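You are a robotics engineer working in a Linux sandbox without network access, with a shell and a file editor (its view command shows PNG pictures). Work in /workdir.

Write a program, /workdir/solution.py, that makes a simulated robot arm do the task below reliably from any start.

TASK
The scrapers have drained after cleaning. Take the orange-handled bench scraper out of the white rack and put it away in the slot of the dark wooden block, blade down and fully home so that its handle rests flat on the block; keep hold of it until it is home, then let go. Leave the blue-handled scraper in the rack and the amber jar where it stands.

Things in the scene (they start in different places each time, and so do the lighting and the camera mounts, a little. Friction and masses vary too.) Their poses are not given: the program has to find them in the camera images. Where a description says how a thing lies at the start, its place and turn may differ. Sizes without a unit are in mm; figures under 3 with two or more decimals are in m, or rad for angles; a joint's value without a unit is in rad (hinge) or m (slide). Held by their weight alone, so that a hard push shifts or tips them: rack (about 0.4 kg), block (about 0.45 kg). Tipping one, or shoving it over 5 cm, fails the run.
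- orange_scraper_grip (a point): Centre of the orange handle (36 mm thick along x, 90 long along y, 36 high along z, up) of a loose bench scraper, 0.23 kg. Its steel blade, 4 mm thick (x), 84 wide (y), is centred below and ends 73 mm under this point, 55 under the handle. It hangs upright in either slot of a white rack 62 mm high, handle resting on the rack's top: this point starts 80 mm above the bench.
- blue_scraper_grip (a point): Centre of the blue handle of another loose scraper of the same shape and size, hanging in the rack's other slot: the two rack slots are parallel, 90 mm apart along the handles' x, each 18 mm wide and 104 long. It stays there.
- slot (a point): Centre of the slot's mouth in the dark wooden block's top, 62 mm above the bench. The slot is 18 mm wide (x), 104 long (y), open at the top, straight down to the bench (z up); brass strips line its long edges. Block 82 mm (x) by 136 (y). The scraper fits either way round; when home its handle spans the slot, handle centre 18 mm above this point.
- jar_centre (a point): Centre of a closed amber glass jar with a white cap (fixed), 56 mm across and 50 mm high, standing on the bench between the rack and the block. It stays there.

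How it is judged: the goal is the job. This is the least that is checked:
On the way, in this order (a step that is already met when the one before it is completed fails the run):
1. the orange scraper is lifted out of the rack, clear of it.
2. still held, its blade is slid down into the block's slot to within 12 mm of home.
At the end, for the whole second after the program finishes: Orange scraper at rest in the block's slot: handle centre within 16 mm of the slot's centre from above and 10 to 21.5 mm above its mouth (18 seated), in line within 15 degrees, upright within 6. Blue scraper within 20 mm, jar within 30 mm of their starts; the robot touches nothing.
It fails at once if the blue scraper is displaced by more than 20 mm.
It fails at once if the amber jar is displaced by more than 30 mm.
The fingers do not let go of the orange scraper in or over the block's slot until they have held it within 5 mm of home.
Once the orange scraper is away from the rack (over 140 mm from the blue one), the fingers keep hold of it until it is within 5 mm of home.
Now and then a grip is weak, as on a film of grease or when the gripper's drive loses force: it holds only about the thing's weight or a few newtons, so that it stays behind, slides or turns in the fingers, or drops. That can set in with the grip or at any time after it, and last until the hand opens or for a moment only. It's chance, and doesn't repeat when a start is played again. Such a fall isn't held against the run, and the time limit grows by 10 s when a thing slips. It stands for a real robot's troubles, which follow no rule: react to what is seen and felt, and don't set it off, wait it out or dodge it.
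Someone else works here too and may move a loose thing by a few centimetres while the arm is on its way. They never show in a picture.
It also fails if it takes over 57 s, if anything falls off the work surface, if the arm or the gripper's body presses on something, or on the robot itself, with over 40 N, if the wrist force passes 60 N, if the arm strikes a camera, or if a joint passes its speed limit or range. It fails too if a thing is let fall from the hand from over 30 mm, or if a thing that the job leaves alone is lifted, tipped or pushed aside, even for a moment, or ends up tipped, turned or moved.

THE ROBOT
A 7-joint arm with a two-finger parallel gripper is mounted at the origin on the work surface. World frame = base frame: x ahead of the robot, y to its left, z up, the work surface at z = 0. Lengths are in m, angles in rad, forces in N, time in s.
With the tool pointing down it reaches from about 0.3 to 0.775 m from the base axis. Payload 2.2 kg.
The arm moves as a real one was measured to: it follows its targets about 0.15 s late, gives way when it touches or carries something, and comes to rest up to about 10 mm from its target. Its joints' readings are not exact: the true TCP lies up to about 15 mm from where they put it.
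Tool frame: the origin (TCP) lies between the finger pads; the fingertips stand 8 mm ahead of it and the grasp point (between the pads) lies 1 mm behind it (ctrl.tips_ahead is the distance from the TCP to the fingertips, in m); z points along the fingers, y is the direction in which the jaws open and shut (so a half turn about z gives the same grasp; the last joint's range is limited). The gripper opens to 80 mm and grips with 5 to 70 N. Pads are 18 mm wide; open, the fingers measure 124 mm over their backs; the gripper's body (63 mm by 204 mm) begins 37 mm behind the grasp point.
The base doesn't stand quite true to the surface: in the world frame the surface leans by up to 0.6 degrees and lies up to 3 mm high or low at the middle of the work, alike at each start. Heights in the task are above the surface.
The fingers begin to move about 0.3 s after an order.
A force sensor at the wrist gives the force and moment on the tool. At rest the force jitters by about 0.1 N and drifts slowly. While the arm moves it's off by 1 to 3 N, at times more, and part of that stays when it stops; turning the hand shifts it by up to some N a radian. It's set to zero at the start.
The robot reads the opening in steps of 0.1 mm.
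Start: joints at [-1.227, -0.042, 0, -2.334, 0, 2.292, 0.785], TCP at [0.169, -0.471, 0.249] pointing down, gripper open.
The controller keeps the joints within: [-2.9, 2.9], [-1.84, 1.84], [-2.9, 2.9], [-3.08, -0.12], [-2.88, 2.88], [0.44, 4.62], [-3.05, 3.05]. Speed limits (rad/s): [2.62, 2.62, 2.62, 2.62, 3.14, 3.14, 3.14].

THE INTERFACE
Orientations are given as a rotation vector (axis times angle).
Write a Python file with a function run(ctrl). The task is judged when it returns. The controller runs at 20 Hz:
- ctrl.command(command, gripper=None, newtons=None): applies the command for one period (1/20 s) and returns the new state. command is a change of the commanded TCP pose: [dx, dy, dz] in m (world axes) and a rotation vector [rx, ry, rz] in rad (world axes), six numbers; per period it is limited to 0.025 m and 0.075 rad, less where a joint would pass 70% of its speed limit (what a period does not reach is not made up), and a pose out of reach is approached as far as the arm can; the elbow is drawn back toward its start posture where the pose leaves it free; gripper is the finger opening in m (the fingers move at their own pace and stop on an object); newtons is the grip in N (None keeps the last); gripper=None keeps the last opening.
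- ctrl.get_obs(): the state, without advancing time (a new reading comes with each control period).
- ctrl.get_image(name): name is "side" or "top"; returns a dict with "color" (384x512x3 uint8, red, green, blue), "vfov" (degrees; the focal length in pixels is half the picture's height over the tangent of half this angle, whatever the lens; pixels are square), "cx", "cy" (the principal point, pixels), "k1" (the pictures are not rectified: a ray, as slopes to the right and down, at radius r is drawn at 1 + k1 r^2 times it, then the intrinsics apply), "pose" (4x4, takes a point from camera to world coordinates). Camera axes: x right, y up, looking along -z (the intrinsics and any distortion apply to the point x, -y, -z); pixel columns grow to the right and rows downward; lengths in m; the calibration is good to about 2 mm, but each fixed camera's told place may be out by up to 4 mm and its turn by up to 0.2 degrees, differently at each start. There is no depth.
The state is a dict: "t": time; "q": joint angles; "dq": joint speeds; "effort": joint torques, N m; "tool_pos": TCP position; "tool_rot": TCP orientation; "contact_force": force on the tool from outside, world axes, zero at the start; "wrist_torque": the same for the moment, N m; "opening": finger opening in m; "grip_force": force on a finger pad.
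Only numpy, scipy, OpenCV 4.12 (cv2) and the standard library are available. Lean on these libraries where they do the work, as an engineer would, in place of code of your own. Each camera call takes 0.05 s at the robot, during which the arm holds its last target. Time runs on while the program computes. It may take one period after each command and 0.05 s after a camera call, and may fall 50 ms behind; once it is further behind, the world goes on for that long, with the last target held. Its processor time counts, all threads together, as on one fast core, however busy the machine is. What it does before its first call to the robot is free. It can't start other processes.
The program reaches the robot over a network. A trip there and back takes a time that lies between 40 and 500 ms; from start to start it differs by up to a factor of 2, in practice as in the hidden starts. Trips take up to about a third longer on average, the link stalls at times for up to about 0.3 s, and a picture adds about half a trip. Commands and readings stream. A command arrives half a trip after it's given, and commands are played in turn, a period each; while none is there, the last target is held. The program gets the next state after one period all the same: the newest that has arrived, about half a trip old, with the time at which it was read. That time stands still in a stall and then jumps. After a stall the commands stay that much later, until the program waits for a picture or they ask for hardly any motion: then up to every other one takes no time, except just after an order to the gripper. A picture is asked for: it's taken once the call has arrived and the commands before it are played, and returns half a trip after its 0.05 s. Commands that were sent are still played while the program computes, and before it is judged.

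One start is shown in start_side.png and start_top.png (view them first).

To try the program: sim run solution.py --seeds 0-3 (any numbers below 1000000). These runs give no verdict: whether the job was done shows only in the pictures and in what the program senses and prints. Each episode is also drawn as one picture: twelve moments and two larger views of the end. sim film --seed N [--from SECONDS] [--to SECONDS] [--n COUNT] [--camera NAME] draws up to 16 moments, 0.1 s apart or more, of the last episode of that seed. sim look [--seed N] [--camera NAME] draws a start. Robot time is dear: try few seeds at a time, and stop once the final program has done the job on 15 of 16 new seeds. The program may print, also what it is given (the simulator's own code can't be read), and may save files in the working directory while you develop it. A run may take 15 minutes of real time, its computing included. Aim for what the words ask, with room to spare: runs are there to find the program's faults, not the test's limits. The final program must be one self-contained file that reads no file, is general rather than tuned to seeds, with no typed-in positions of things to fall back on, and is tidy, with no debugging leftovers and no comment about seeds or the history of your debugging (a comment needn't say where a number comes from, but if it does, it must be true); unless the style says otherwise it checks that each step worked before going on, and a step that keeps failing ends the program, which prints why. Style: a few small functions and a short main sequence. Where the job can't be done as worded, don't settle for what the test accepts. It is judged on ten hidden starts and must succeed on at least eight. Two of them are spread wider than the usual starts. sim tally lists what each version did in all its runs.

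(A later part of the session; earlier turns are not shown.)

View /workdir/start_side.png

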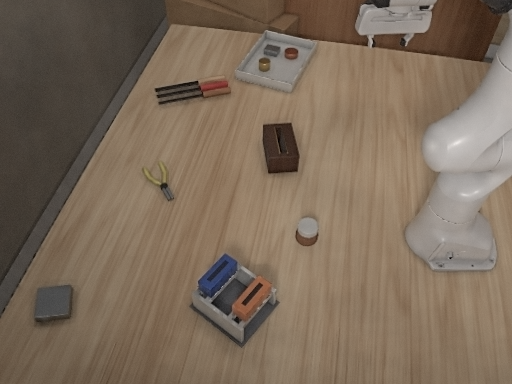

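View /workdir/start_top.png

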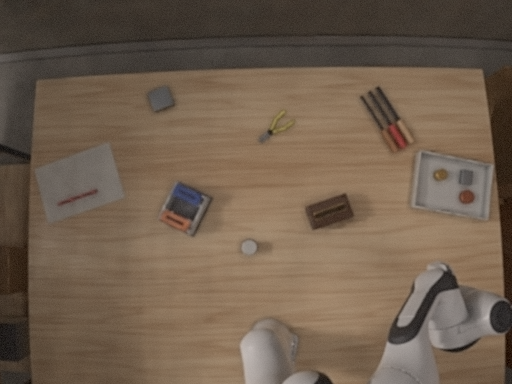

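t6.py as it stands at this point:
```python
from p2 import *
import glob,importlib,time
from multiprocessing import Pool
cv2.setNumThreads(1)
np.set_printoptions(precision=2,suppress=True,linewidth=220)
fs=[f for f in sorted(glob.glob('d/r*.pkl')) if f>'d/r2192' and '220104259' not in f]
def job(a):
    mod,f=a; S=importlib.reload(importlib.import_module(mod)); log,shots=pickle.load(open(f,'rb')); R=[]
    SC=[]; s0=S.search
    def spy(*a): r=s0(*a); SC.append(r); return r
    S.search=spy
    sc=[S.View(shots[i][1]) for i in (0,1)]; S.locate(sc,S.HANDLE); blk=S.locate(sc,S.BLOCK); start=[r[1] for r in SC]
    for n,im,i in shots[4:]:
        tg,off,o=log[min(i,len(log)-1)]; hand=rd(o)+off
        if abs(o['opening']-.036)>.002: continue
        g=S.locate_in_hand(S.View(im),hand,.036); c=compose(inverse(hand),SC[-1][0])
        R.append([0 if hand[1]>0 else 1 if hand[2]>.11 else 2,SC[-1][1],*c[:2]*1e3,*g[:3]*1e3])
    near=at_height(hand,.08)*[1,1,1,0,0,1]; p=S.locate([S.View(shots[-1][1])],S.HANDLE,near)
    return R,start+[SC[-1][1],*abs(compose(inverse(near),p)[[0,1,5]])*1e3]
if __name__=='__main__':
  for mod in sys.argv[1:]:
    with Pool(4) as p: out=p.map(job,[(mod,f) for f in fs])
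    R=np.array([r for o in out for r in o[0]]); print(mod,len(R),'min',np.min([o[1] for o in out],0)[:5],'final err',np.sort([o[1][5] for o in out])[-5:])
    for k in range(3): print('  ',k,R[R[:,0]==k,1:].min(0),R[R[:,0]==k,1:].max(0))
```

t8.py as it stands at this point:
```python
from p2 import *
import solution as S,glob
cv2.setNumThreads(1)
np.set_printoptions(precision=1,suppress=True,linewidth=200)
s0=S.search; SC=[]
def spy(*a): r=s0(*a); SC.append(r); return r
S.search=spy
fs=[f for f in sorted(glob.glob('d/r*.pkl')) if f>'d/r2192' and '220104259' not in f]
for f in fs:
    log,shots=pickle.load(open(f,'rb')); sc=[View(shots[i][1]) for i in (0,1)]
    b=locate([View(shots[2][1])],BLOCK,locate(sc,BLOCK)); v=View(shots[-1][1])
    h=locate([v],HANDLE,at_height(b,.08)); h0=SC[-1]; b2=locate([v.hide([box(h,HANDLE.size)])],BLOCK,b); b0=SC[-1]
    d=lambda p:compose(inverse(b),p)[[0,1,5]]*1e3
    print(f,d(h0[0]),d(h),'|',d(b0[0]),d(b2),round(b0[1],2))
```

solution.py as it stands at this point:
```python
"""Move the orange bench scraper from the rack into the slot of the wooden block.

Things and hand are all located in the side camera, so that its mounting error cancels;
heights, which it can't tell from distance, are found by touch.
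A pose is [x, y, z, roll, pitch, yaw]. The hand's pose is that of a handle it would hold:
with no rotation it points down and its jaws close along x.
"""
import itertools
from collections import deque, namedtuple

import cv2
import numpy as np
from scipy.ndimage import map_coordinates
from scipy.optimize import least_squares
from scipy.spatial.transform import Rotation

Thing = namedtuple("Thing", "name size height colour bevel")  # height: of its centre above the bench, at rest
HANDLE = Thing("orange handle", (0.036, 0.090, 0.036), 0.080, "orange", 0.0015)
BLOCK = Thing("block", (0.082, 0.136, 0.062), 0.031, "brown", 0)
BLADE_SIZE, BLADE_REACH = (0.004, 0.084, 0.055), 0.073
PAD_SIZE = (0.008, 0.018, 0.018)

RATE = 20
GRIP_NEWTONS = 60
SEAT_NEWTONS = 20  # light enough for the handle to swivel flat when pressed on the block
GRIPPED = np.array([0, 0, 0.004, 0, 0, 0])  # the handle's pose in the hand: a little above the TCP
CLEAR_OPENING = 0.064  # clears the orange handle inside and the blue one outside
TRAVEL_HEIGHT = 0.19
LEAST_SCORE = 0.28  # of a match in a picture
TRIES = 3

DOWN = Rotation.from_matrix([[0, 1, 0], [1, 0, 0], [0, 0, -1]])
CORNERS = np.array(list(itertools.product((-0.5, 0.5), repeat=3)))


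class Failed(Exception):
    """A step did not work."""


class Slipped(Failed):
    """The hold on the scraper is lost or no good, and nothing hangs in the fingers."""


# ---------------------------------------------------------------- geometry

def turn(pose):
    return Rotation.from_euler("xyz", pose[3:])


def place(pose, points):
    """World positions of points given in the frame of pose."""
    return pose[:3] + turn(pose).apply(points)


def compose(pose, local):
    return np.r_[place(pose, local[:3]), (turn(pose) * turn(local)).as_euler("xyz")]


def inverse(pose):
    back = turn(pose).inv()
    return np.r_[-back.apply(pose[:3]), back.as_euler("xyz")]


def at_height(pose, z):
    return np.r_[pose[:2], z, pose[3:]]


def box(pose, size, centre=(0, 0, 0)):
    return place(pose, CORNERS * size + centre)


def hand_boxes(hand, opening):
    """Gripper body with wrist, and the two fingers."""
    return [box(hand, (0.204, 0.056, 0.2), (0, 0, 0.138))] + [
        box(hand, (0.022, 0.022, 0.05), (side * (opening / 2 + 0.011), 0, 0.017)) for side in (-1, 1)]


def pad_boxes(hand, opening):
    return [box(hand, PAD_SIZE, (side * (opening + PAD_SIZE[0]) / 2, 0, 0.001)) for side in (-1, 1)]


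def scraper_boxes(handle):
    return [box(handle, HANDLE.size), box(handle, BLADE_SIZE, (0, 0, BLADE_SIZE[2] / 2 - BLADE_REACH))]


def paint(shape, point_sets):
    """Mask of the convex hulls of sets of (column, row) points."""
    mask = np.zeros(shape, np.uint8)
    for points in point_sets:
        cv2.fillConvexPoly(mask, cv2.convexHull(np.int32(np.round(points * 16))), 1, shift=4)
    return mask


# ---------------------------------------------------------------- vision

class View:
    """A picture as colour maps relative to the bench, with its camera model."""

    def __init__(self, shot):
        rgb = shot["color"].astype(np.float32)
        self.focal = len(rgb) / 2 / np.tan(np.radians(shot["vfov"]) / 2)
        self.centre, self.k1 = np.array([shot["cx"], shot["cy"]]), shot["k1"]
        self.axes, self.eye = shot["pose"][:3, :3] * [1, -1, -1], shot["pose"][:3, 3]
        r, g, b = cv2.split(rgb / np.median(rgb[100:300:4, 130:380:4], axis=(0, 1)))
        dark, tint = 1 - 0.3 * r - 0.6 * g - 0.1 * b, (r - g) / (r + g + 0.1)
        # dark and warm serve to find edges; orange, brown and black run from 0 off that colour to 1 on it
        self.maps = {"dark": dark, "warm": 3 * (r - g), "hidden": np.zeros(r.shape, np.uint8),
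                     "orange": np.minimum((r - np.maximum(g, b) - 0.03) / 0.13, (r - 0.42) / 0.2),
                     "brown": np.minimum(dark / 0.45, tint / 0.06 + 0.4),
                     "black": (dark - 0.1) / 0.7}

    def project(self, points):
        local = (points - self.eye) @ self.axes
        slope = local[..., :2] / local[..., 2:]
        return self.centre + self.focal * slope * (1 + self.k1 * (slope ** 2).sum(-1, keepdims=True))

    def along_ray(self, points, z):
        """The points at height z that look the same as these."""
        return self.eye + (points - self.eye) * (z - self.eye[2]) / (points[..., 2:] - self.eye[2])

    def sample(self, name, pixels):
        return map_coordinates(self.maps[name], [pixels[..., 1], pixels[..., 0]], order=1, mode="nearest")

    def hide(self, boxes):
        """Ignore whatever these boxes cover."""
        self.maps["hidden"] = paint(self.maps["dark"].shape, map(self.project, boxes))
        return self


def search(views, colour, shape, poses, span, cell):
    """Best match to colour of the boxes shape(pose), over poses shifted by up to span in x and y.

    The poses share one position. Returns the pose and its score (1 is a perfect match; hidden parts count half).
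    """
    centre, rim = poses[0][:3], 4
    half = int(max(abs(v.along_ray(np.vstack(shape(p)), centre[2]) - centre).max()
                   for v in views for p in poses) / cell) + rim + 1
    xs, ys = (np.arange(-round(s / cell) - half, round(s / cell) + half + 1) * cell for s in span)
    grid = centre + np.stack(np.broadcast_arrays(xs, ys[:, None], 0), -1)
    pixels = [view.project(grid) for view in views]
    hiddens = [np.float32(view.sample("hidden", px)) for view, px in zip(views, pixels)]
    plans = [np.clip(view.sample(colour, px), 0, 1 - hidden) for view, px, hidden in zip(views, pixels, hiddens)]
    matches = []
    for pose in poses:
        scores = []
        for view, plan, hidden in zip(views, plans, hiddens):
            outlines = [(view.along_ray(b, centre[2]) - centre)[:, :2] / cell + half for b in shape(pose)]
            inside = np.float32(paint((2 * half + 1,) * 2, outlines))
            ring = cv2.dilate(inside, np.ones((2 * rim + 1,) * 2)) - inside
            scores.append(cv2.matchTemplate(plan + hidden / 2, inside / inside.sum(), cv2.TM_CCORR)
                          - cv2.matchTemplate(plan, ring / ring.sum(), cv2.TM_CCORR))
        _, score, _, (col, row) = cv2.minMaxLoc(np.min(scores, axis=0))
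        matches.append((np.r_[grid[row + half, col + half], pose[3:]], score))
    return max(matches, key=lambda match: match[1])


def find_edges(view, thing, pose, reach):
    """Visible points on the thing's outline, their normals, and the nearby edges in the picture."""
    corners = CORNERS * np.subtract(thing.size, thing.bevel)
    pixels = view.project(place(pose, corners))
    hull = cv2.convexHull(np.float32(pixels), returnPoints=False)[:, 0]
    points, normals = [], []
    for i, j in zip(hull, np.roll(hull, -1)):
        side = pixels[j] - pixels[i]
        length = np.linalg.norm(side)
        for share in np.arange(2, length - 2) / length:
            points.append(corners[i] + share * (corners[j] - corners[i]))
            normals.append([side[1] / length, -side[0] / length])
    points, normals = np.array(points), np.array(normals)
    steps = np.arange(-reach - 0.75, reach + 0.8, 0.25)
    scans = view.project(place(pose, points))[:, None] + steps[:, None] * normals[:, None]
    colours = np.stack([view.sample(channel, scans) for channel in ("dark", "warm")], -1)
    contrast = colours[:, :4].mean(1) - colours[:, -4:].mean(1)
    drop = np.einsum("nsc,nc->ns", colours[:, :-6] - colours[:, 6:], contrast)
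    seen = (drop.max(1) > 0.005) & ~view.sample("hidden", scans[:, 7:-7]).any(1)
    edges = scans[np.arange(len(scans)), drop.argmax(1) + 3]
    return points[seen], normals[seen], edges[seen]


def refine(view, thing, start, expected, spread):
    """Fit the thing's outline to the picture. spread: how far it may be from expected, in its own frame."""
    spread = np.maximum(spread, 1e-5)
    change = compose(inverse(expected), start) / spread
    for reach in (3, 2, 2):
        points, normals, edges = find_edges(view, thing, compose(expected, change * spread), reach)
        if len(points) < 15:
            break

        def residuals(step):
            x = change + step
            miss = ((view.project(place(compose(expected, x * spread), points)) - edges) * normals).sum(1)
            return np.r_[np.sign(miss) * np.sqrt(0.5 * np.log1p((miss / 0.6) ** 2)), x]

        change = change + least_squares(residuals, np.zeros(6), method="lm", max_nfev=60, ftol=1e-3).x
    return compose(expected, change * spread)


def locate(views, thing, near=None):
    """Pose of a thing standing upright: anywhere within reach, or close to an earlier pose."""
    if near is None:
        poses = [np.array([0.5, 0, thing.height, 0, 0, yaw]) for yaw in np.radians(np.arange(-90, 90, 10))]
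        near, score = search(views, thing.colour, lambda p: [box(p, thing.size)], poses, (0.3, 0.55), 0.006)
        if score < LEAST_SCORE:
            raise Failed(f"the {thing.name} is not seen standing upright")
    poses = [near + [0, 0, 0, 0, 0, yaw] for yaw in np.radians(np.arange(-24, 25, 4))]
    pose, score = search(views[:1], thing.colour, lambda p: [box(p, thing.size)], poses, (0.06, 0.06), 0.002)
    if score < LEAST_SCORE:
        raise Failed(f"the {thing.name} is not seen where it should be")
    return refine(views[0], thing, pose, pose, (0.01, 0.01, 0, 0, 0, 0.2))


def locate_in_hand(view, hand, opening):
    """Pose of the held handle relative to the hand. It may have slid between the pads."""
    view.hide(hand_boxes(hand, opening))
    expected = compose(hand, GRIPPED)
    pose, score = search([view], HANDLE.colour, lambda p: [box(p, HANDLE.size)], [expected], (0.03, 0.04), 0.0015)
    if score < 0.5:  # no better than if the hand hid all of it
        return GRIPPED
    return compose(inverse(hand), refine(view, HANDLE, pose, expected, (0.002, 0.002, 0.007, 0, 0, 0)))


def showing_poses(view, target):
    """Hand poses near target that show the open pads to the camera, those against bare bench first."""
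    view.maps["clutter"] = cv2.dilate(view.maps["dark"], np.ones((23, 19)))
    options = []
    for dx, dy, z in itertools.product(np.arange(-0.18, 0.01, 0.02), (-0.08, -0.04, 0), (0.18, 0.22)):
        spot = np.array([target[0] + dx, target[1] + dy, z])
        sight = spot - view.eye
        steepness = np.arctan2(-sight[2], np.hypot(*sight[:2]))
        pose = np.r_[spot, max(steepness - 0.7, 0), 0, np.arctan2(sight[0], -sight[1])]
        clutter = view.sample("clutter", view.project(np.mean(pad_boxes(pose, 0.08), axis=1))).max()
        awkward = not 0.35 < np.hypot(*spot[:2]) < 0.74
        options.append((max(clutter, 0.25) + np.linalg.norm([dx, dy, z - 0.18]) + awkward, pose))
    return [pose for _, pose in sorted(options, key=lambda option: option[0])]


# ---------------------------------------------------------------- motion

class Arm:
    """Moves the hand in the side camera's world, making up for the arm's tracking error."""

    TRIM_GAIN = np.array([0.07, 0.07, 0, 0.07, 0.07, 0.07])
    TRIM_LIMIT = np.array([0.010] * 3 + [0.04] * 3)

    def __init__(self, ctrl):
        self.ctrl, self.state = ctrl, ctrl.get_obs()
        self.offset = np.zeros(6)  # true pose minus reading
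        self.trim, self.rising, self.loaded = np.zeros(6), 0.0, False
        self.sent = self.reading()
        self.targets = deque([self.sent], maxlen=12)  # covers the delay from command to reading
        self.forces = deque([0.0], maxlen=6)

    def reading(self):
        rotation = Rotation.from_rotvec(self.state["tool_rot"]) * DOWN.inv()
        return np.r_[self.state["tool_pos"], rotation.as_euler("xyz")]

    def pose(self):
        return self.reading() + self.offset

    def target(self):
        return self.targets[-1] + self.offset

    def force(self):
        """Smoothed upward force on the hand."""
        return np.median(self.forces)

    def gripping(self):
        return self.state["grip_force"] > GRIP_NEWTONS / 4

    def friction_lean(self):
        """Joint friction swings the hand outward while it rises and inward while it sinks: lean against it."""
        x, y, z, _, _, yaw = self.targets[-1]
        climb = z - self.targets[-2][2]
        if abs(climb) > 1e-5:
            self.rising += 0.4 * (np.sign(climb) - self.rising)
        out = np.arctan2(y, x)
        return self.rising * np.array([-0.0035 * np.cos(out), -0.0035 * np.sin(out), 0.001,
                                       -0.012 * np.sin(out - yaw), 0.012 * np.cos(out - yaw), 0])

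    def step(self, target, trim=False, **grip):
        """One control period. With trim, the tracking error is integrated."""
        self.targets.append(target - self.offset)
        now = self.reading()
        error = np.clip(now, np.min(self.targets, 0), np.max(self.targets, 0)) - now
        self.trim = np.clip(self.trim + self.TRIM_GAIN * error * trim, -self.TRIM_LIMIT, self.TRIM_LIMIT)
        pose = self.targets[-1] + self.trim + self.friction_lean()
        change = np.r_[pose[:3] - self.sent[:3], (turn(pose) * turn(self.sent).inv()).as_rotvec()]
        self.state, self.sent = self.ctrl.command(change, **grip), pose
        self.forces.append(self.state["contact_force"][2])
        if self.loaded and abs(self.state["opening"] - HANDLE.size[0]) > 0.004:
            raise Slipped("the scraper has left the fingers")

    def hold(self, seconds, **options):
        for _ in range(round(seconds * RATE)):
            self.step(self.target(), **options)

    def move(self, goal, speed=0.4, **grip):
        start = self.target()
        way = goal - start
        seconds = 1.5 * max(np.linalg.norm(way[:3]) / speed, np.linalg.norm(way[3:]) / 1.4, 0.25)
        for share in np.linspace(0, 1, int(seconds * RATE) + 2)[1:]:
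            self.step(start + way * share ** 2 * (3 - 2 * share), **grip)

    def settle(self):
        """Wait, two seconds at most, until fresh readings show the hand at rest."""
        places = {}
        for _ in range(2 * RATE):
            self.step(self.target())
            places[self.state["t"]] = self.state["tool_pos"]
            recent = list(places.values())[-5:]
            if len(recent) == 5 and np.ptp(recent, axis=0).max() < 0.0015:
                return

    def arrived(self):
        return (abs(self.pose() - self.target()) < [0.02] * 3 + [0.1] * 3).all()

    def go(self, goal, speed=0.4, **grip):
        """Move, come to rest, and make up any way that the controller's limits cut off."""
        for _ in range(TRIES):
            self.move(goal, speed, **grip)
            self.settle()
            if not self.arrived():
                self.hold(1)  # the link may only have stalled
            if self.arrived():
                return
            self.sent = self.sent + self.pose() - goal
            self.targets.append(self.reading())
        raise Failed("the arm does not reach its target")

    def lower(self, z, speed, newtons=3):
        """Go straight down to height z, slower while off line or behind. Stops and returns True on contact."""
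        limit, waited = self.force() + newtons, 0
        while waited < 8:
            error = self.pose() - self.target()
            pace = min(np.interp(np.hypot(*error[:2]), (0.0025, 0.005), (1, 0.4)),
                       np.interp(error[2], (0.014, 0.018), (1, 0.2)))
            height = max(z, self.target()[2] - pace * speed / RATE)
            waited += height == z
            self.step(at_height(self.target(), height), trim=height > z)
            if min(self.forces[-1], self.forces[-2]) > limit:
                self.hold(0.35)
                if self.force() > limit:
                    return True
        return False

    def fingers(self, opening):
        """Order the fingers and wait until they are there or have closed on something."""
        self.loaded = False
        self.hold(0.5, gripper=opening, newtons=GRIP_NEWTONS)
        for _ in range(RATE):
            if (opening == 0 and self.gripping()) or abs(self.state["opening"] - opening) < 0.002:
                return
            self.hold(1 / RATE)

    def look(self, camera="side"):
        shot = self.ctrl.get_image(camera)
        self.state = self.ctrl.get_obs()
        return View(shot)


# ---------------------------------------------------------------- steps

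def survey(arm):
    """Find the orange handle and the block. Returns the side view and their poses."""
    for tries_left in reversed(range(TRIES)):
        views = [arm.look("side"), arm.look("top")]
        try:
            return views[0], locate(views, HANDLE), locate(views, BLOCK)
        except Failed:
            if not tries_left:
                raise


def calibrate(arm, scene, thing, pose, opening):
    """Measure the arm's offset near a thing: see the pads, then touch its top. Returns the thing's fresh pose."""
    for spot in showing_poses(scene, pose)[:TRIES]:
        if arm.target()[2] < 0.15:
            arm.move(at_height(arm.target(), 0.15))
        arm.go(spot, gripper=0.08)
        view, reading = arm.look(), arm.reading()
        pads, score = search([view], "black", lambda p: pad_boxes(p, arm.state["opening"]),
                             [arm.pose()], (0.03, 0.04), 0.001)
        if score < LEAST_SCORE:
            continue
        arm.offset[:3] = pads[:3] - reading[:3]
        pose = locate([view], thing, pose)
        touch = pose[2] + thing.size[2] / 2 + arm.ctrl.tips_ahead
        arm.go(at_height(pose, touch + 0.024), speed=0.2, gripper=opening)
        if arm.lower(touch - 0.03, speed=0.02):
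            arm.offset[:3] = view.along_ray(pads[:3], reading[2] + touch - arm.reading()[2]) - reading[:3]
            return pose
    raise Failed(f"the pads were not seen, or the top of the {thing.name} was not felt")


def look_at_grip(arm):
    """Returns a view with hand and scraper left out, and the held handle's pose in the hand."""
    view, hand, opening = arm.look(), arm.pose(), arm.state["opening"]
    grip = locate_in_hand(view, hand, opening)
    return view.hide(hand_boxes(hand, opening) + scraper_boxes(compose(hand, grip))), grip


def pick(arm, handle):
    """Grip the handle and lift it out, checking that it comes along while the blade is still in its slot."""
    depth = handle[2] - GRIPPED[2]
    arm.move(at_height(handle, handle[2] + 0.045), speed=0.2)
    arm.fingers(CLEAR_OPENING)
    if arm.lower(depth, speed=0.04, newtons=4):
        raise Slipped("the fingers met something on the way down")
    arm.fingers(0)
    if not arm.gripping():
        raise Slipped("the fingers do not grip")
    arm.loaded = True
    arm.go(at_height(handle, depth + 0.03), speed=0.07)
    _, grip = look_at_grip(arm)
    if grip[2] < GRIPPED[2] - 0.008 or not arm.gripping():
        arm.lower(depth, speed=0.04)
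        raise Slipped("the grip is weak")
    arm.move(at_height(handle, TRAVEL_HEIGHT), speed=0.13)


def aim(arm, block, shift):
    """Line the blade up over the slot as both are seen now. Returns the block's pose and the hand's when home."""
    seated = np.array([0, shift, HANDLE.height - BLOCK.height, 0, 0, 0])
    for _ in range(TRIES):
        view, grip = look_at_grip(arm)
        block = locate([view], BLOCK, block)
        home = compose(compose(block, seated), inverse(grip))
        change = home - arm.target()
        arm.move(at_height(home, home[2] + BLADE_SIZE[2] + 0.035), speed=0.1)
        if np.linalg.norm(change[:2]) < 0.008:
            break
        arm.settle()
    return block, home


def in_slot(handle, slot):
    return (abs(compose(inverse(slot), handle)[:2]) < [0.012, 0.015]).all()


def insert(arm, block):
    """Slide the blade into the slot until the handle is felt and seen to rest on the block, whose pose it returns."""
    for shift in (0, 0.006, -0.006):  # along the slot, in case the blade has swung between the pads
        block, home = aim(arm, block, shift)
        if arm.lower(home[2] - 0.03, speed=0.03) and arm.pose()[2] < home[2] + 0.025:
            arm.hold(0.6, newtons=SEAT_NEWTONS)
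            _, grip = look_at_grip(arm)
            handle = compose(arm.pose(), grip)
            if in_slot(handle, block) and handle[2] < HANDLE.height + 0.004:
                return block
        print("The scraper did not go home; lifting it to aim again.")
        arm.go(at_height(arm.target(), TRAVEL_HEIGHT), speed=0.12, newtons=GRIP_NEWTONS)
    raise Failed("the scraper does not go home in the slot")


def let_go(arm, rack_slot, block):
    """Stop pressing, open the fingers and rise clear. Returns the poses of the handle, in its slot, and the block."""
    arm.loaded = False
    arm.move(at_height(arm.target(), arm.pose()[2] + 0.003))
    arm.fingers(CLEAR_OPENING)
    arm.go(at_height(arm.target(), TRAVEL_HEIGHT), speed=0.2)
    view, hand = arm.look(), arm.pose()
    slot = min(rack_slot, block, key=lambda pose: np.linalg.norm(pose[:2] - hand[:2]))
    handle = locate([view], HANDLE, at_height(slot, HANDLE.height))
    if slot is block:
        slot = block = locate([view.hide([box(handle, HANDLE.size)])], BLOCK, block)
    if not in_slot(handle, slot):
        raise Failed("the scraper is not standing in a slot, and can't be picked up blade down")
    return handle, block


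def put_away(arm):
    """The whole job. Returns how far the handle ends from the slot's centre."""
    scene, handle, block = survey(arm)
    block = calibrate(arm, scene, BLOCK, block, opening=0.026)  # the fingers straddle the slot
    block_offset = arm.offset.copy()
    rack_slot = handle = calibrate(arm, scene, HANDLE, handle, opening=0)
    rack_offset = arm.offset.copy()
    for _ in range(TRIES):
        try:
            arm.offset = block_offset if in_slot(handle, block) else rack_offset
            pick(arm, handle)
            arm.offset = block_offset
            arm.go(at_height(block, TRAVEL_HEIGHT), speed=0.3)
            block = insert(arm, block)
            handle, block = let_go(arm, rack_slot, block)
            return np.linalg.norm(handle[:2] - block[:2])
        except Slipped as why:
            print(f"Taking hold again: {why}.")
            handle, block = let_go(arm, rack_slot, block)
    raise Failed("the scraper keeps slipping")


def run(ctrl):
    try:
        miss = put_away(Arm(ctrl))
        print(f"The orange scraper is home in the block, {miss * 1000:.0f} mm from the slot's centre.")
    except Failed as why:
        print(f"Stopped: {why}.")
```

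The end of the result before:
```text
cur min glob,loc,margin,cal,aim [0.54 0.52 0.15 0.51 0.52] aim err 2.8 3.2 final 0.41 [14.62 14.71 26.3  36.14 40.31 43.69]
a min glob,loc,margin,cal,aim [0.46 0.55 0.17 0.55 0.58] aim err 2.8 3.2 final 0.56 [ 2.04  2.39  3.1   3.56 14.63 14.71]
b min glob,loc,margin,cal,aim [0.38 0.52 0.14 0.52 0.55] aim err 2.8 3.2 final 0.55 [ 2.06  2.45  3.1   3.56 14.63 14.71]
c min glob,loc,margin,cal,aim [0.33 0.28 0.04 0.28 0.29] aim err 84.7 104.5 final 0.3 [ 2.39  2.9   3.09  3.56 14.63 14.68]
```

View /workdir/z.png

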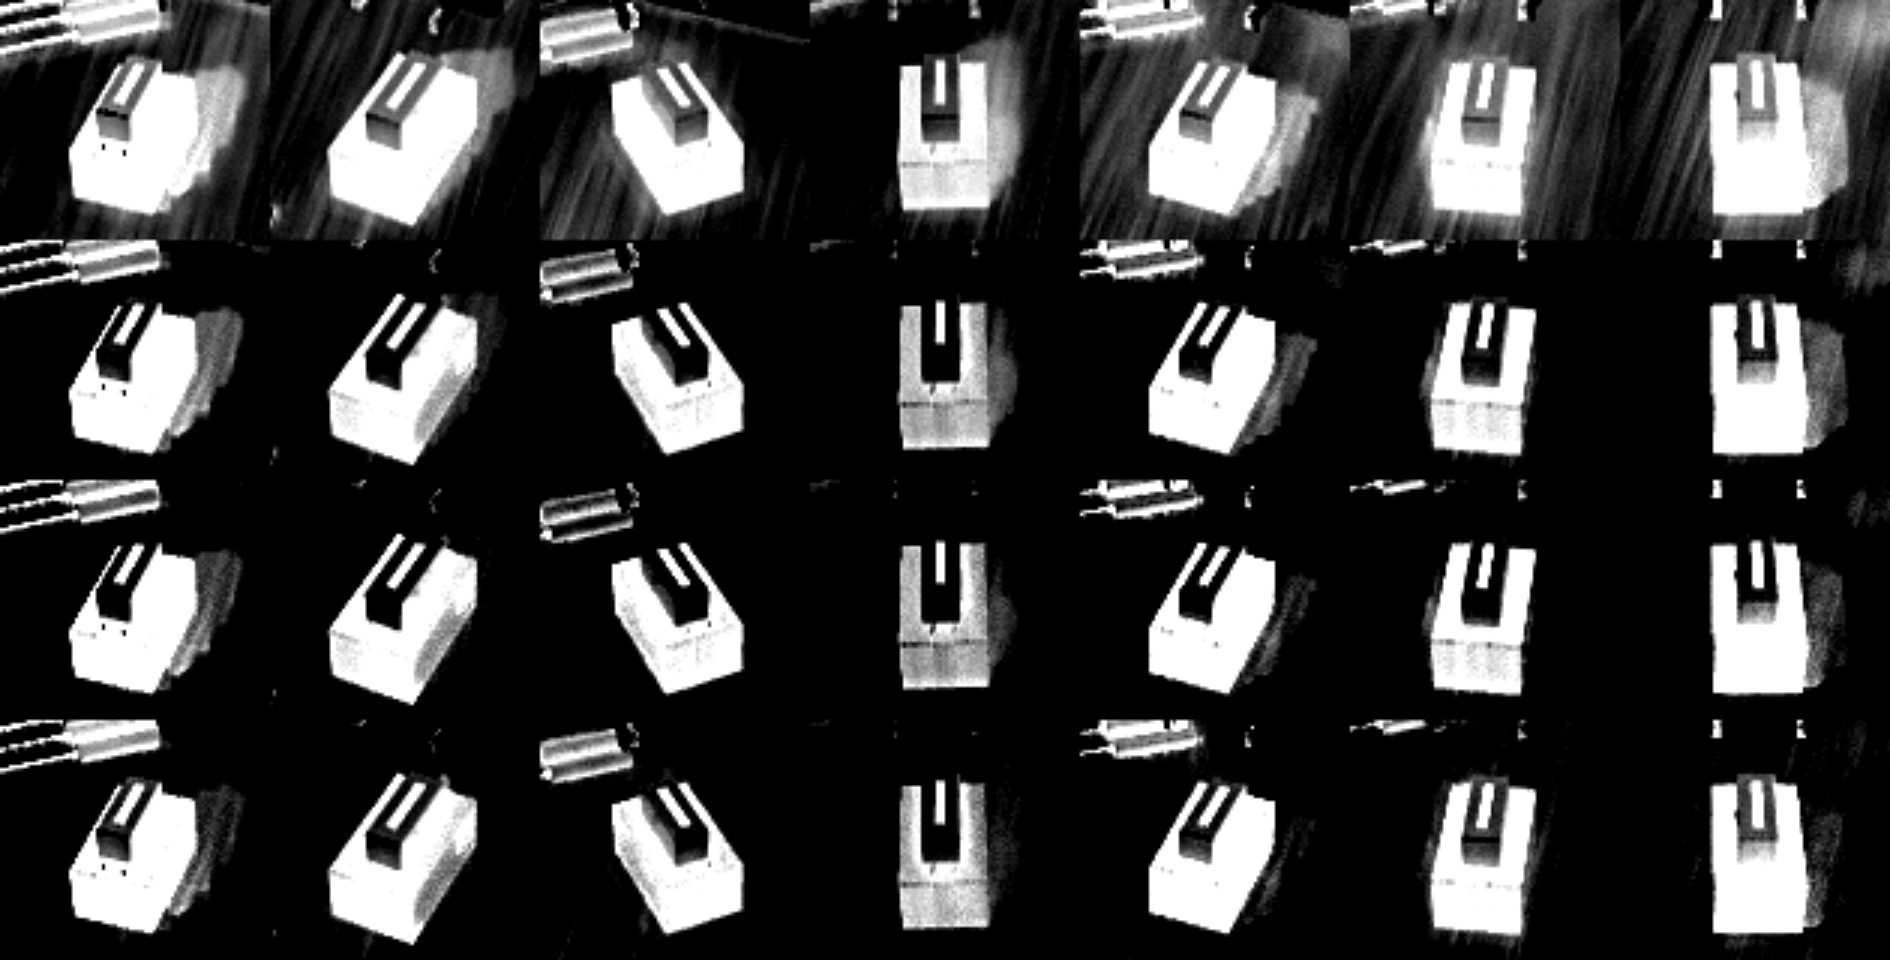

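```bash
cd /workdir; export OMP_NUM_THREADS=1; sed -i 's/^FN=.*/FN=dict(a=lambda d,t:np.minimum((d-.2)\/.3,(t+.01)\/.06),b=lambda d,t:np.minimum((d-.18)\/.28,(t+.0)\/.05),c=lambda d,t:np.minimum((d-.15)\/.3,(t+.005)\/.06))/' t9.py; python3 t9.py
cp solution.py old.py; python3 - <<'E'
s=open('solution.py').read()
a='''    seen = (drop.max(1) > 0.005)'''
open('va.py','w').write(s.replace(a,'''    drop *= 1 - 0.5 * (steps[3:-3] / reach) ** 2  # favour the nearer of two edges\n'''+a))
open('vb.py','w').write(s.replace(a,'''    drop *= 1 - 0.5 * (steps[3:-3] / reach) ** 2  # favour the nearer of two edges\n'''+a).replace('(3, 2, 2)','(2, 2, 2)'))
E
sed -i "s/'final err',np.sort(\[o\[1\]\[5\] for o in out\])\[-5:\]/'final err',np.sort([o[1][5] for o in out])[-8:],np.sort([o[1][7] for o in out])[-4:]/" t6.py; python3 t6.py old va vb
```

```text
a min glob,loc,margin,cal,aim [0.58 0.57 0.3  0.56 0.59] aim err 6.3 3.2 final 0.56 [ 2.45  3.1   3.56 14.63 14.71 43.6 ]
b min glob,loc,margin,cal,aim [0.55 0.65 0.22 0.64 0.66] aim err 2.8 3.2 final 0.61 [ 2.39  3.1   3.58 14.63 14.71 42.99]
c min glob,loc,margin,cal,aim [0.53 0.63 0.18 0.62 0.65] aim err 2.0 3.2 final 0.6 [ 2.41  3.09  3.63 14.63 14.71 42.99]
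old 87 min [0.59 0.7  0.54 0.52 0.55] final err [ 3.11  3.36  3.71  3.97  4.16  6.41 12.4  12.42] [ 22.9   61.19 101.1  205.47]
   0 [  0.53 -12.46  -3.44  -4.99  -1.64 -17.13] [0.65 1.42 6.   0.04 1.23 5.95]
   1 [ 0.55 -7.44 -1.14 -1.86 -2.06 -3.9 ] [ 0.68  2.01 14.33  1.51  0.68  7.19]
   2 [ 0.53 -3.67 -4.12 -2.1  -2.05 -2.11] [ 0.68  1.86 17.07  0.42  0.83  9.37]
va 87 min [0.59 0.7  0.54 0.52 0.55] final err [ 2.83  2.93  3.18  3.27  3.84  4.62 10.82 12.38] [46.87 48.37 58.41 78.76]
   0 [  0.53 -12.46  -3.44  -5.07  -1.45 -17.47] [0.65 1.42 6.   0.26 1.17 6.12]
   1 [ 0.55 -7.44 -1.14 -1.79 -1.91 -3.94] [ 0.68  2.01 14.33  1.29  0.77  6.5 ]
   2 [ 0.53 -3.67 -4.12 -1.96 -1.93 -2.  ] [ 0.68  1.86 17.07  0.22  0.8   9.27]
vb 87 min [0.59 0.7  0.54 0.52 0.55] final err [ 2.84  2.96  3.19  3.2   3.8   4.71 10.61 12.43] [47.19 47.31 52.16 63.41]
   0 [  0.53 -12.46  -3.44  -5.11  -1.23 -17.48] [0.65 1.42 6.   0.39 1.12 6.  ]
   1 [ 0.55 -7.44 -1.14 -1.76 -1.61 -3.96] [ 0.68  2.01 14.33  1.25  0.78  6.49]
   2 [ 0.53 -3.67 -4.12 -1.88 -1.94 -2.08] [ 0.68  1.86 17.07  0.23  0.8   9.22]
```

```bash
cd /workdir; export OMP_NUM_THREADS=1; cp va.py solution.py; python3 - <<'E'
s=open('solution.py').read()
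def rep(a,b):
    global s
    assert s.count(a)==1,a
    s=s.replace(a,b)
rep("np.minimum(dark / 0.45, tint / 0.06 + 0.4)","np.minimum((dark - 0.2) / 0.3, (tint + 0.01) / 0.06)")
rep('''        slot = block = locate([view.hide([box(handle, HANDLE.size)])], BLOCK, block)
''','''        view.maps["brown"] = np.maximum(view.maps["brown"], view.maps["orange"])  # the handle covers part of it
        slot = block = locate([view], BLOCK, block)
''')
open('solution.py','w').write(s)
t=open('t8.py').read().replace("b2=locate([v.hide([box(h,HANDLE.size)])],BLOCK,b)","v.maps['brown']=np.maximum(v.maps['brown'],v.maps['orange']); b2=locate([v],BLOCK,b)")
open('t8.py','w').write(t)
E
python3 t8.py; sed -i 's/^FN=.*/FN=dict(a=lambda d,t:np.minimum((d-.2)\/.3,(t+.01)\/.06))/' t9.py; python3 t9.py
cat > t10.py <<'E'
import solution as S, old, pickle,glob,numpy as np
np.set_printoptions(precision=1,suppress=True)
R=[]
for f in sorted(glob.glob('d/s*.pkl')):
    D=pickle.load(open(f,'rb')); r=[]
    for th in (S.HANDLE,S.BLOCK):
        a,b=[m.locate([m.View(D[n][0]) for n in('side','top')],th) for m in (S,old)]; r+=list((a-b)[[0,1,5]]*1e3)
    R.append(r)
print(abs(np.array(R)).max(0))
E
python3 t10.py
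```

```text
d/r219270000.pkl [-0.5 -4.4  0. ] [-0.3 -2.5 -7.1] | [1.1 1.7 0. ] [ 0.5 -1.3  1.4] 0.76
d/r219273203.pkl [ 6.5 -3.2 -0. ] [  5.7  -0.4 -55.1] | [-0. -0. -0.] [ 0.4 -1.5 -2.8] 0.69
d/r219274688.pkl [4.5 0.4 0. ] [  4.7   0.4 -14.2] | [ 2.7 -0.7  0. ] [  0.4  -0.4 -14.3] 0.73
d/r219276432.pkl [ 6.3  0.7 -0. ] [ 1.7  1.2 -0.4] | [ 2.6 -1.  -0. ] [ 1.3 -1.1 14.2] 0.73
d/r219405457.pkl [  2.4  -1.5 -69.8] [  3.1  -1.2 -64.7] | [0. 0. 0.] [ 0.4 -0.9 -5.4] 0.79
d/r219405780.pkl [ 3.5 -2.8 -0. ] [ 2.9 -1.6  5.5] | [ 2.6 -1.  -0. ] [ 1.5 -1.1 13.7] 0.79
d/r219406984.pkl [ 2.3  3.3 -0. ] [ 2.4  1.6 -9.5] | [ 0. -0. -0.] [ 0.2 -0.7  1.3] 0.87
d/r219424297.pkl [   0.6   -1.9 -139.6] [ -1.2  -1.  -11.8] | [ 0. -0.  0.] [ 0.5 -0.6  2.2] 0.84
d/r219475778.pkl [ 1.9  2.1 -0. ] [-1.   2.7 -0.3] | [ 0.  0. -0.] [ 0.2 -0.7 -2.5] 0.76
d/r219481311.pkl [  3.5  -2.8 -69.8] [ 3.  -3.4 -5.1] | [ 1.6 -2.4  0. ] [ 2.  -2.6  5. ] 0.64
d/r219745910.pkl [ 2.5 -1.3 -0. ] [-0.5 -0.1 -2.1] | [ 0.6 -1.9 -0. ] [ 0.8 -0.9  8.3] 0.78
d/r219747022.pkl [ 3.9 -2.1  0. ] [  3.4  -2.7 -16.8] | [0. 0. 0.] [ 1.5 -1.6  4. ] 0.77
d/r219748261.pkl [ 1.6 -2.4  0. ] [  1.3  -0.2 -14.8] | [0. 0. 0.] [ 0.5 -0.7  5.1] 0.76
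d/r219752907.pkl [ 6.2 -1.2 -0. ] [  4.4   0.2 -44.9] | [ 2.   0.3 -0. ] [ 2.3 -1.2 -7.7] 0.77
d/r219802215.pkl [-1.8  2.2 -0. ] [-0.6  1.  -4.4] | [ 2.  -0.2 -0. ] [ 1.  -1.  -3.6] 0.74
d/r219808236.pkl [-0.7 -1.9 -0. ] [ -0.3  -0.6 -18.1] | [ 0.7  1.9 -0. ] [ 0.1 -0.8  0.3] 0.83
d/r219814339.pkl [15.1  1.8 -0. ] [15.2 -0.7 -8.2] | [13.4 -3.9 -0. ] [14.4 -3.5 -1. ] 0.83
d/r219816274.pkl [12.  1. -0.] [ 14.4   1.8 -43.5] | [14.1 -0.9 -0. ] [14.1 -1.4 -1.8] 0.89
d/r219951132.pkl [ 3.8 -1.1  0. ] [ 2.5 -0.3 -4.8] | [-0.6 -1.9  0. ] [ 0.9 -1.6  2. ] 0.78
d/r219999556.pkl [-0.2  2.  -0. ] [  1.3   1.8 -15.9] | [ 0. -0. -0.] [ 0.2 -0.6  2. ] 0.88
d/r220053011.pkl [-2.6 -1.1  0. ] [-2.1 -1.8 -4.3] | [0. 0. 0.] [ 0.1 -0.8  0.1] 0.82
d/r220143957.pkl [-2.  -0.2 -0. ] [-1.3 -1.  -7.1] | [ 2.   0.2 -0. ] [ 0.4 -0.8 -4.8] 0.72
d/r220279419.pkl [-1.9 -0.6 -0. ] [-1.5  0.9  4.8] | [ 0.6 -1.9 -0. ] [ 0.5 -1.  -2.9] 0.89
d/r220319771.pkl [ 1.6 -6.1  0. ] [ 1.6 -4.7  3.9] | [0. 0. 0.] [ 0.3 -1.1 -2.1] 0.86
d/r220620635.pkl [ 3.4 -2.9  0. ] [ 2.5 -1.3 -9.1] | [-0.  0.  0.] [ 0.4 -0.6  3.5] 0.73
a min glob,loc,margin,cal,aim [0.58 0.57 0.3  0.56 0.59] aim err 6.3 3.1 final 0.56 [ 3.01  3.42 13.34 14.35 14.81 43.28]
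[0.1 0.2 7.4 0.1 0.1 1.6]
```

```bash
cd /workdir; md5sum solution.py; sim run solution.py --seeds 200-207 | grep -v printed
```

```text
6c21081c05cb2ed2b11d227727044583  solution.py
seed 200: ran (36.05 s, 0.96 s of it while the program computed)
  peaks (forces smoothed over 0.04 s; joint_speed as a share of its limit): {'wrist_N': 15.04, 'joint_speed': 0.62}
    The orange scraper is home in the block, 1 mm from the slot's centre.
seed 201: ran (35.22 s, 0.97 s of it while the program computed)
  peaks (forces smoothed over 0.04 s; joint_speed as a share of its limit): {'wrist_N': 13.7, 'joint_speed': 0.49}
    The orange scraper is home in the block, 1 mm from the slot's centre.
seed 202: ran (45.11 s, 1.11 s of it while the program computed)
  peaks (forces smoothed over 0.04 s; joint_speed as a share of its limit): {'wrist_N': 13.37, 'joint_speed': 0.39}
    Taking hold again: the grip is weak.
    The orange scraper is home in the block, 3 mm from the slot's centre.
seed 203: ran (38.01 s, 1.07 s of it while the program computed)
  peaks (forces smoothed over 0.04 s; joint_speed as a share of its limit): {'wrist_N': 14.21, 'joint_speed': 0.48}; upsets: ['block was moved 23 mm at 6.1 s']
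    The orange scraper is home in the block, 2 mm from the slot's centre.
seed 204: ran (34.74 s, 0.72 s of it while the program computed)
  peaks (forces smoothed over 0.04 s; joint_speed as a share of its limit): {'wrist_N': 10.83, 'joint_speed': 0.58}
    The orange scraper is home in the block, 3 mm from the slot's centre.
seed 205: ran (36.22 s, 0.72 s of it while the program computed)
  peaks (forces smoothed over 0.04 s; joint_speed as a share of its limit): {'wrist_N': 16.56, 'joint_speed': 0.61}; upsets: ['block was moved 21 mm at 4.3 s']
    The orange scraper is home in the block, 2 mm from the slot's centre.
seed 206: ran (33.12 s, 0.7 s of it while the program computed)
  peaks (forces smoothed over 0.04 s; joint_speed as a share of its limit): {'wrist_N': 20.3, 'joint_speed': 0.48}; upsets: ['block was moved 22 mm at 3.3 s']
    The orange scraper is home in the block, 1 mm from the slot's centre.
seed 207: ran (37.52 s, 0.77 s of it while the program computed)
  peaks (forces smoothed over 0.04 s; joint_speed as a share of its limit): {'wrist_N': 20.06, 'joint_speed': 0.46}; upsets: ['block was moved 16 mm at 2.7 s']
    The orange scraper is home in the block, 4 mm from the slot's centre.
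seed 200 drawn, picture: /workdir/pics/film_64_200.png
seed 201 drawn, picture: /workdir/pics/film_64_201.png
seed 202 drawn, picture: /workdir/pics/film_64_202.png
seed 203 drawn, picture: /workdir/pics/film_64_203.png
seed 204 drawn, picture: /workdir/pics/film_64_204.png
seed 205 drawn, picture: /workdir/pics/film_64_205.png
seed 206 drawn, picture: /workdir/pics/film_64_206.png
seed 207 drawn, picture: /workdir/pics/film_64_207.png
8 run
```

```bash
cd /workdir; sim run solution.py --seeds 208-215 | grep -v -e printed -e drawn; sim film --seed 202 --from 18.5 --to 24 --n 12 --camera side
```

```text
seed 208: ran (35.5 s, 0.75 s of it while the program computed)
  peaks (forces smoothed over 0.04 s; joint_speed as a share of its limit): {'wrist_N': 24.19, 'joint_speed': 0.54}
    The orange scraper is home in the block, 3 mm from the slot's centre.
seed 209: ran (35.91 s, 0.72 s of it while the program computed)
  peaks (forces smoothed over 0.04 s; joint_speed as a share of its limit): {'wrist_N': 19.06, 'joint_speed': 0.5}
    The orange scraper is home in the block, 2 mm from the slot's centre.
seed 210: ran (36.75 s, 0.75 s of it while the program computed)
  peaks (forces smoothed over 0.04 s; joint_speed as a share of its limit): {'wrist_N': 18.42, 'joint_speed': 0.5}; upsets: ['block was moved 23 mm at 3.4 s']
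    The orange scraper is home in the block, 2 mm from the slot's centre.
seed 211: ran (37.35 s, 0.79 s of it while the program computed)
  peaks (forces smoothed over 0.04 s; joint_speed as a share of its limit): {'wrist_N': 23.94, 'joint_speed': 0.44}; upsets: ['block was moved 22 mm at 3.6 s']
    The orange scraper is home in the block, 0 mm from the slot's centre.
seed 212: ran (37.93 s, 0.74 s of it while the program computed)
  peaks (forces smoothed over 0.04 s; joint_speed as a share of its limit): {'wrist_N': 20.25, 'joint_speed': 0.36}
    The orange scraper is home in the block, 5 mm from the slot's centre.
seed 213: ran (36.72 s, 0.8 s of it while the program computed)
  peaks (forces smoothed over 0.04 s; joint_speed as a share of its limit): {'wrist_N': 12.87, 'joint_speed': 0.42}
    The orange scraper is home in the block, 4 mm from the slot's centre.
seed 214: ran (37.38 s, 0.75 s of it while the program computed)
  peaks (forces smoothed over 0.04 s; joint_speed as a share of its limit): {'wrist_N': 12.75, 'joint_speed': 0.32}; upsets: ['block was moved 24 mm at 3.5 s']
    The orange scraper is home in the block, 2 mm from the slot's centre.
seed 215: ran (33.39 s, 0.76 s of it while the program computed)
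  peaks (forces smoothed over 0.04 s; joint_speed as a share of its limit): {'wrist_N': 17.25, 'joint_speed': 0.29}; upsets: ['block was moved 25 mm at 2.9 s']
    The orange scraper is home in the block, 3 mm from the slot's centre.
8 run
picture: /workdir/pics/part_0_202.png
```

View /workdir/pics/part_0_202.png

```bash
cd /workdir; python3 - <<'E'
import cv2,glob,numpy as np
T=[]
for s in range(200,216):
    im=cv2.imread(sorted(glob.glob(f'pics/film_*_{s}.png'))[-1])[675:,600:]
    c=cv2.resize(im[80:420,140:400],None,fx=1.5,fy=1.4,interpolation=cv2.INTER_CUBIC); cv2.putText(c,str(s),(5,20),0,.7,(0,0,255),2); T.append(c)
cv2.imwrite('z.png',np.vstack([np.hstack(T[i:i+4]) for i in range(0,16,4)]))
E
sim tally solution.py; md5sum solution.py
```

View /workdir/z.png

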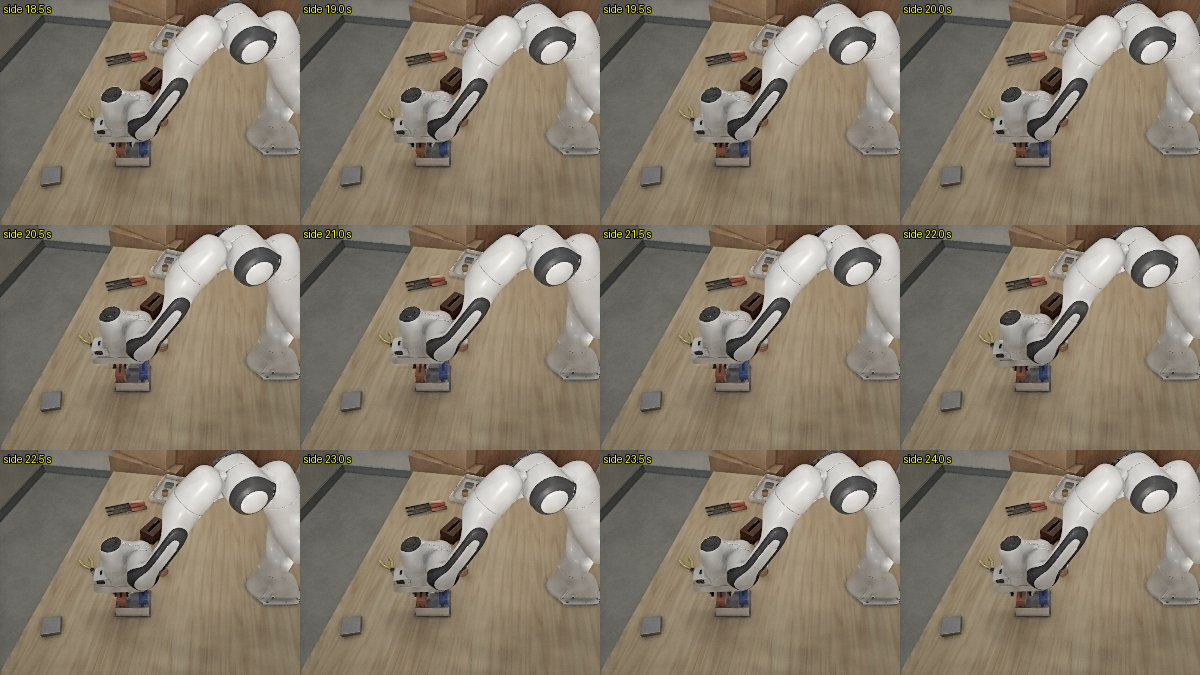

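```text
versions 1-6: 26 runs
version 7, dev.py: 6 runs, on seeds 7-12; peak wrist force 16 N, highest fall 0 mm, largest shift of a thing to be left alone 0 mm
version 8, dev.py: 8 runs, on seeds 13-20; peak wrist force 23 N, highest fall 0 mm, largest shift of a thing to be left alone 0 mm
version 9, dev1.py: 1 runs, on seeds 18; peak wrist force 11 N, highest fall 0 mm, largest shift of a thing to be left alone 0 mm
version 10, dev2.py: 1 runs, on seeds 19; peak wrist force 12 N, highest fall 0 mm, largest shift of a thing to be left alone 0 mm
version 11, dev3.py: 1 runs, on seeds 20; peak wrist force 22 N, highest fall 25 mm, largest shift of a thing to be left alone 0 mm
version 12, dev4.py: 1 runs, on seeds 21; peak wrist force 11 N, highest fall 0 mm, largest shift of a thing to be left alone 1 mm
version 13, dev5.py: 1 runs, on seeds 22; peak wrist force 16 N, highest fall 0 mm, largest shift of a thing to be left alone 0 mm
version 14, dev4.py: 1 runs, on seeds 21; peak wrist force 11 N, highest fall 0 mm, largest shift of a thing to be left alone 0 mm
version 15, dev4.py: 1 runs, on seeds 23; peak wrist force 23 N, highest fall 0 mm, largest shift of a thing to be left alone 0 mm
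version 16, solution.py: 8 runs, on seeds 100-107; peak wrist force 20 N, highest fall 0 mm, largest shift of a thing to be left alone 0 mm
version 17, dev.py: 1 runs, on seeds 106; peak wrist force 20 N, highest fall 0 mm, largest shift of a thing to be left alone 0 mm
version 18, solution.py as it stands: 16 runs, on seeds 200-215; peak wrist force 24 N, highest fall 0 mm, largest shift of a thing to be left alone 0 mm
6c21081c05cb2ed2b11d227727044583  solution.py
```

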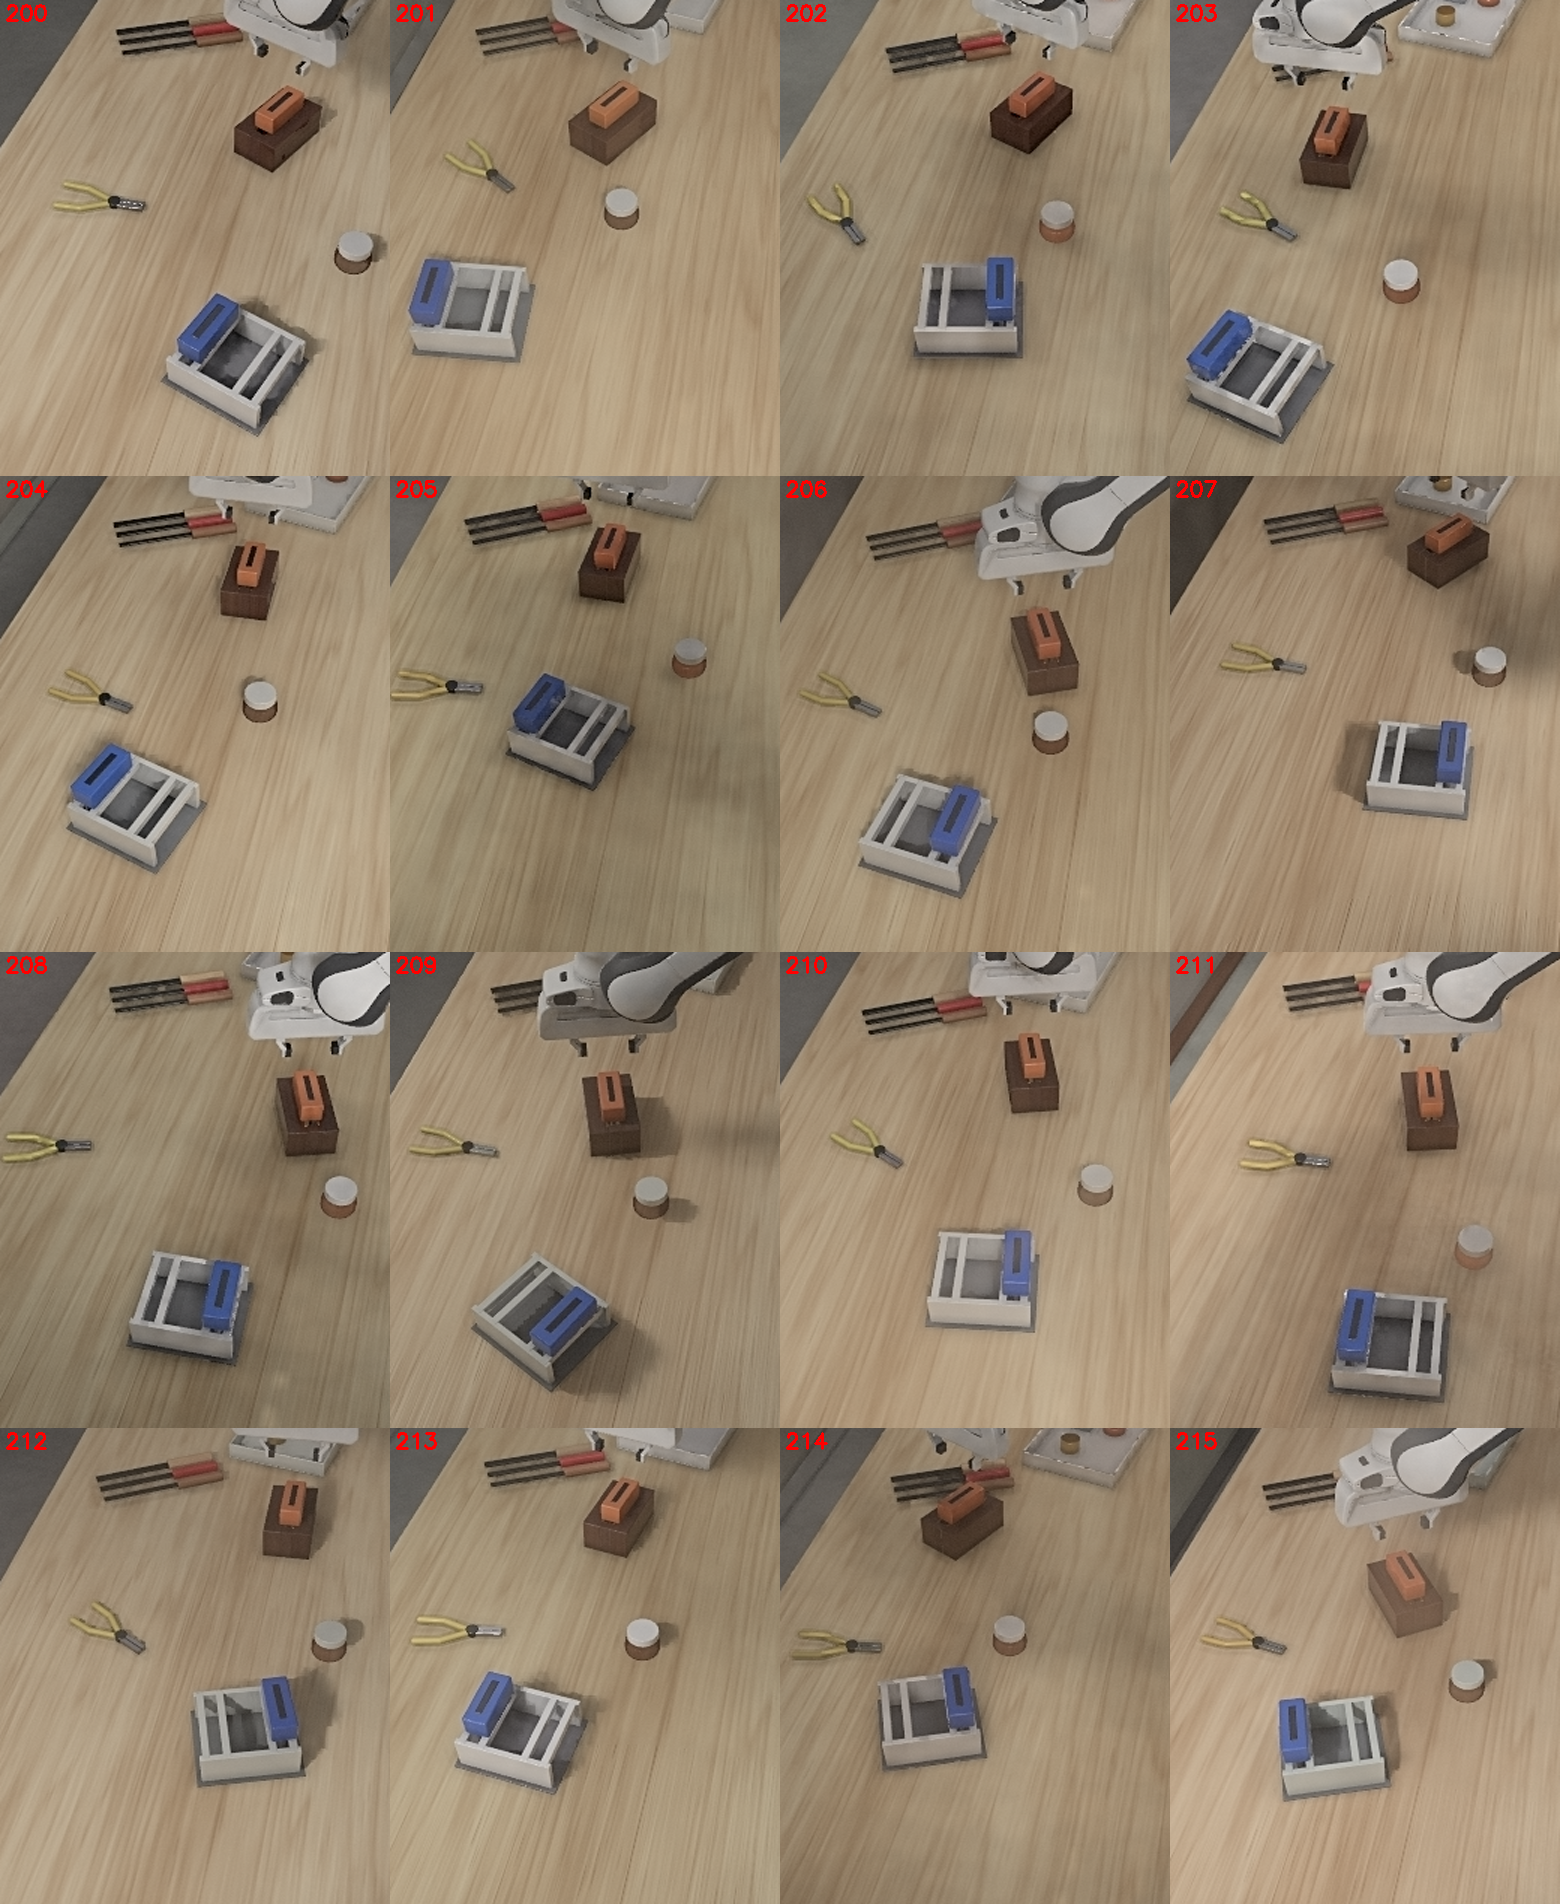

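```bash
cd /workdir; mkdir -p dev && for f in *.py z*.png m_*.png o.txt d; do [ "$f" != solution.py ] && mv "$f" dev/; done; rm -rf __pycache__; ls; grep -c -i -e dbg -e seed solution.py; md5sum solution.py
```

```text
dev
pics
solution.py
start_side.png
start_top.png
0
6c21081c05cb2ed2b11d227727044583  solution.py
```

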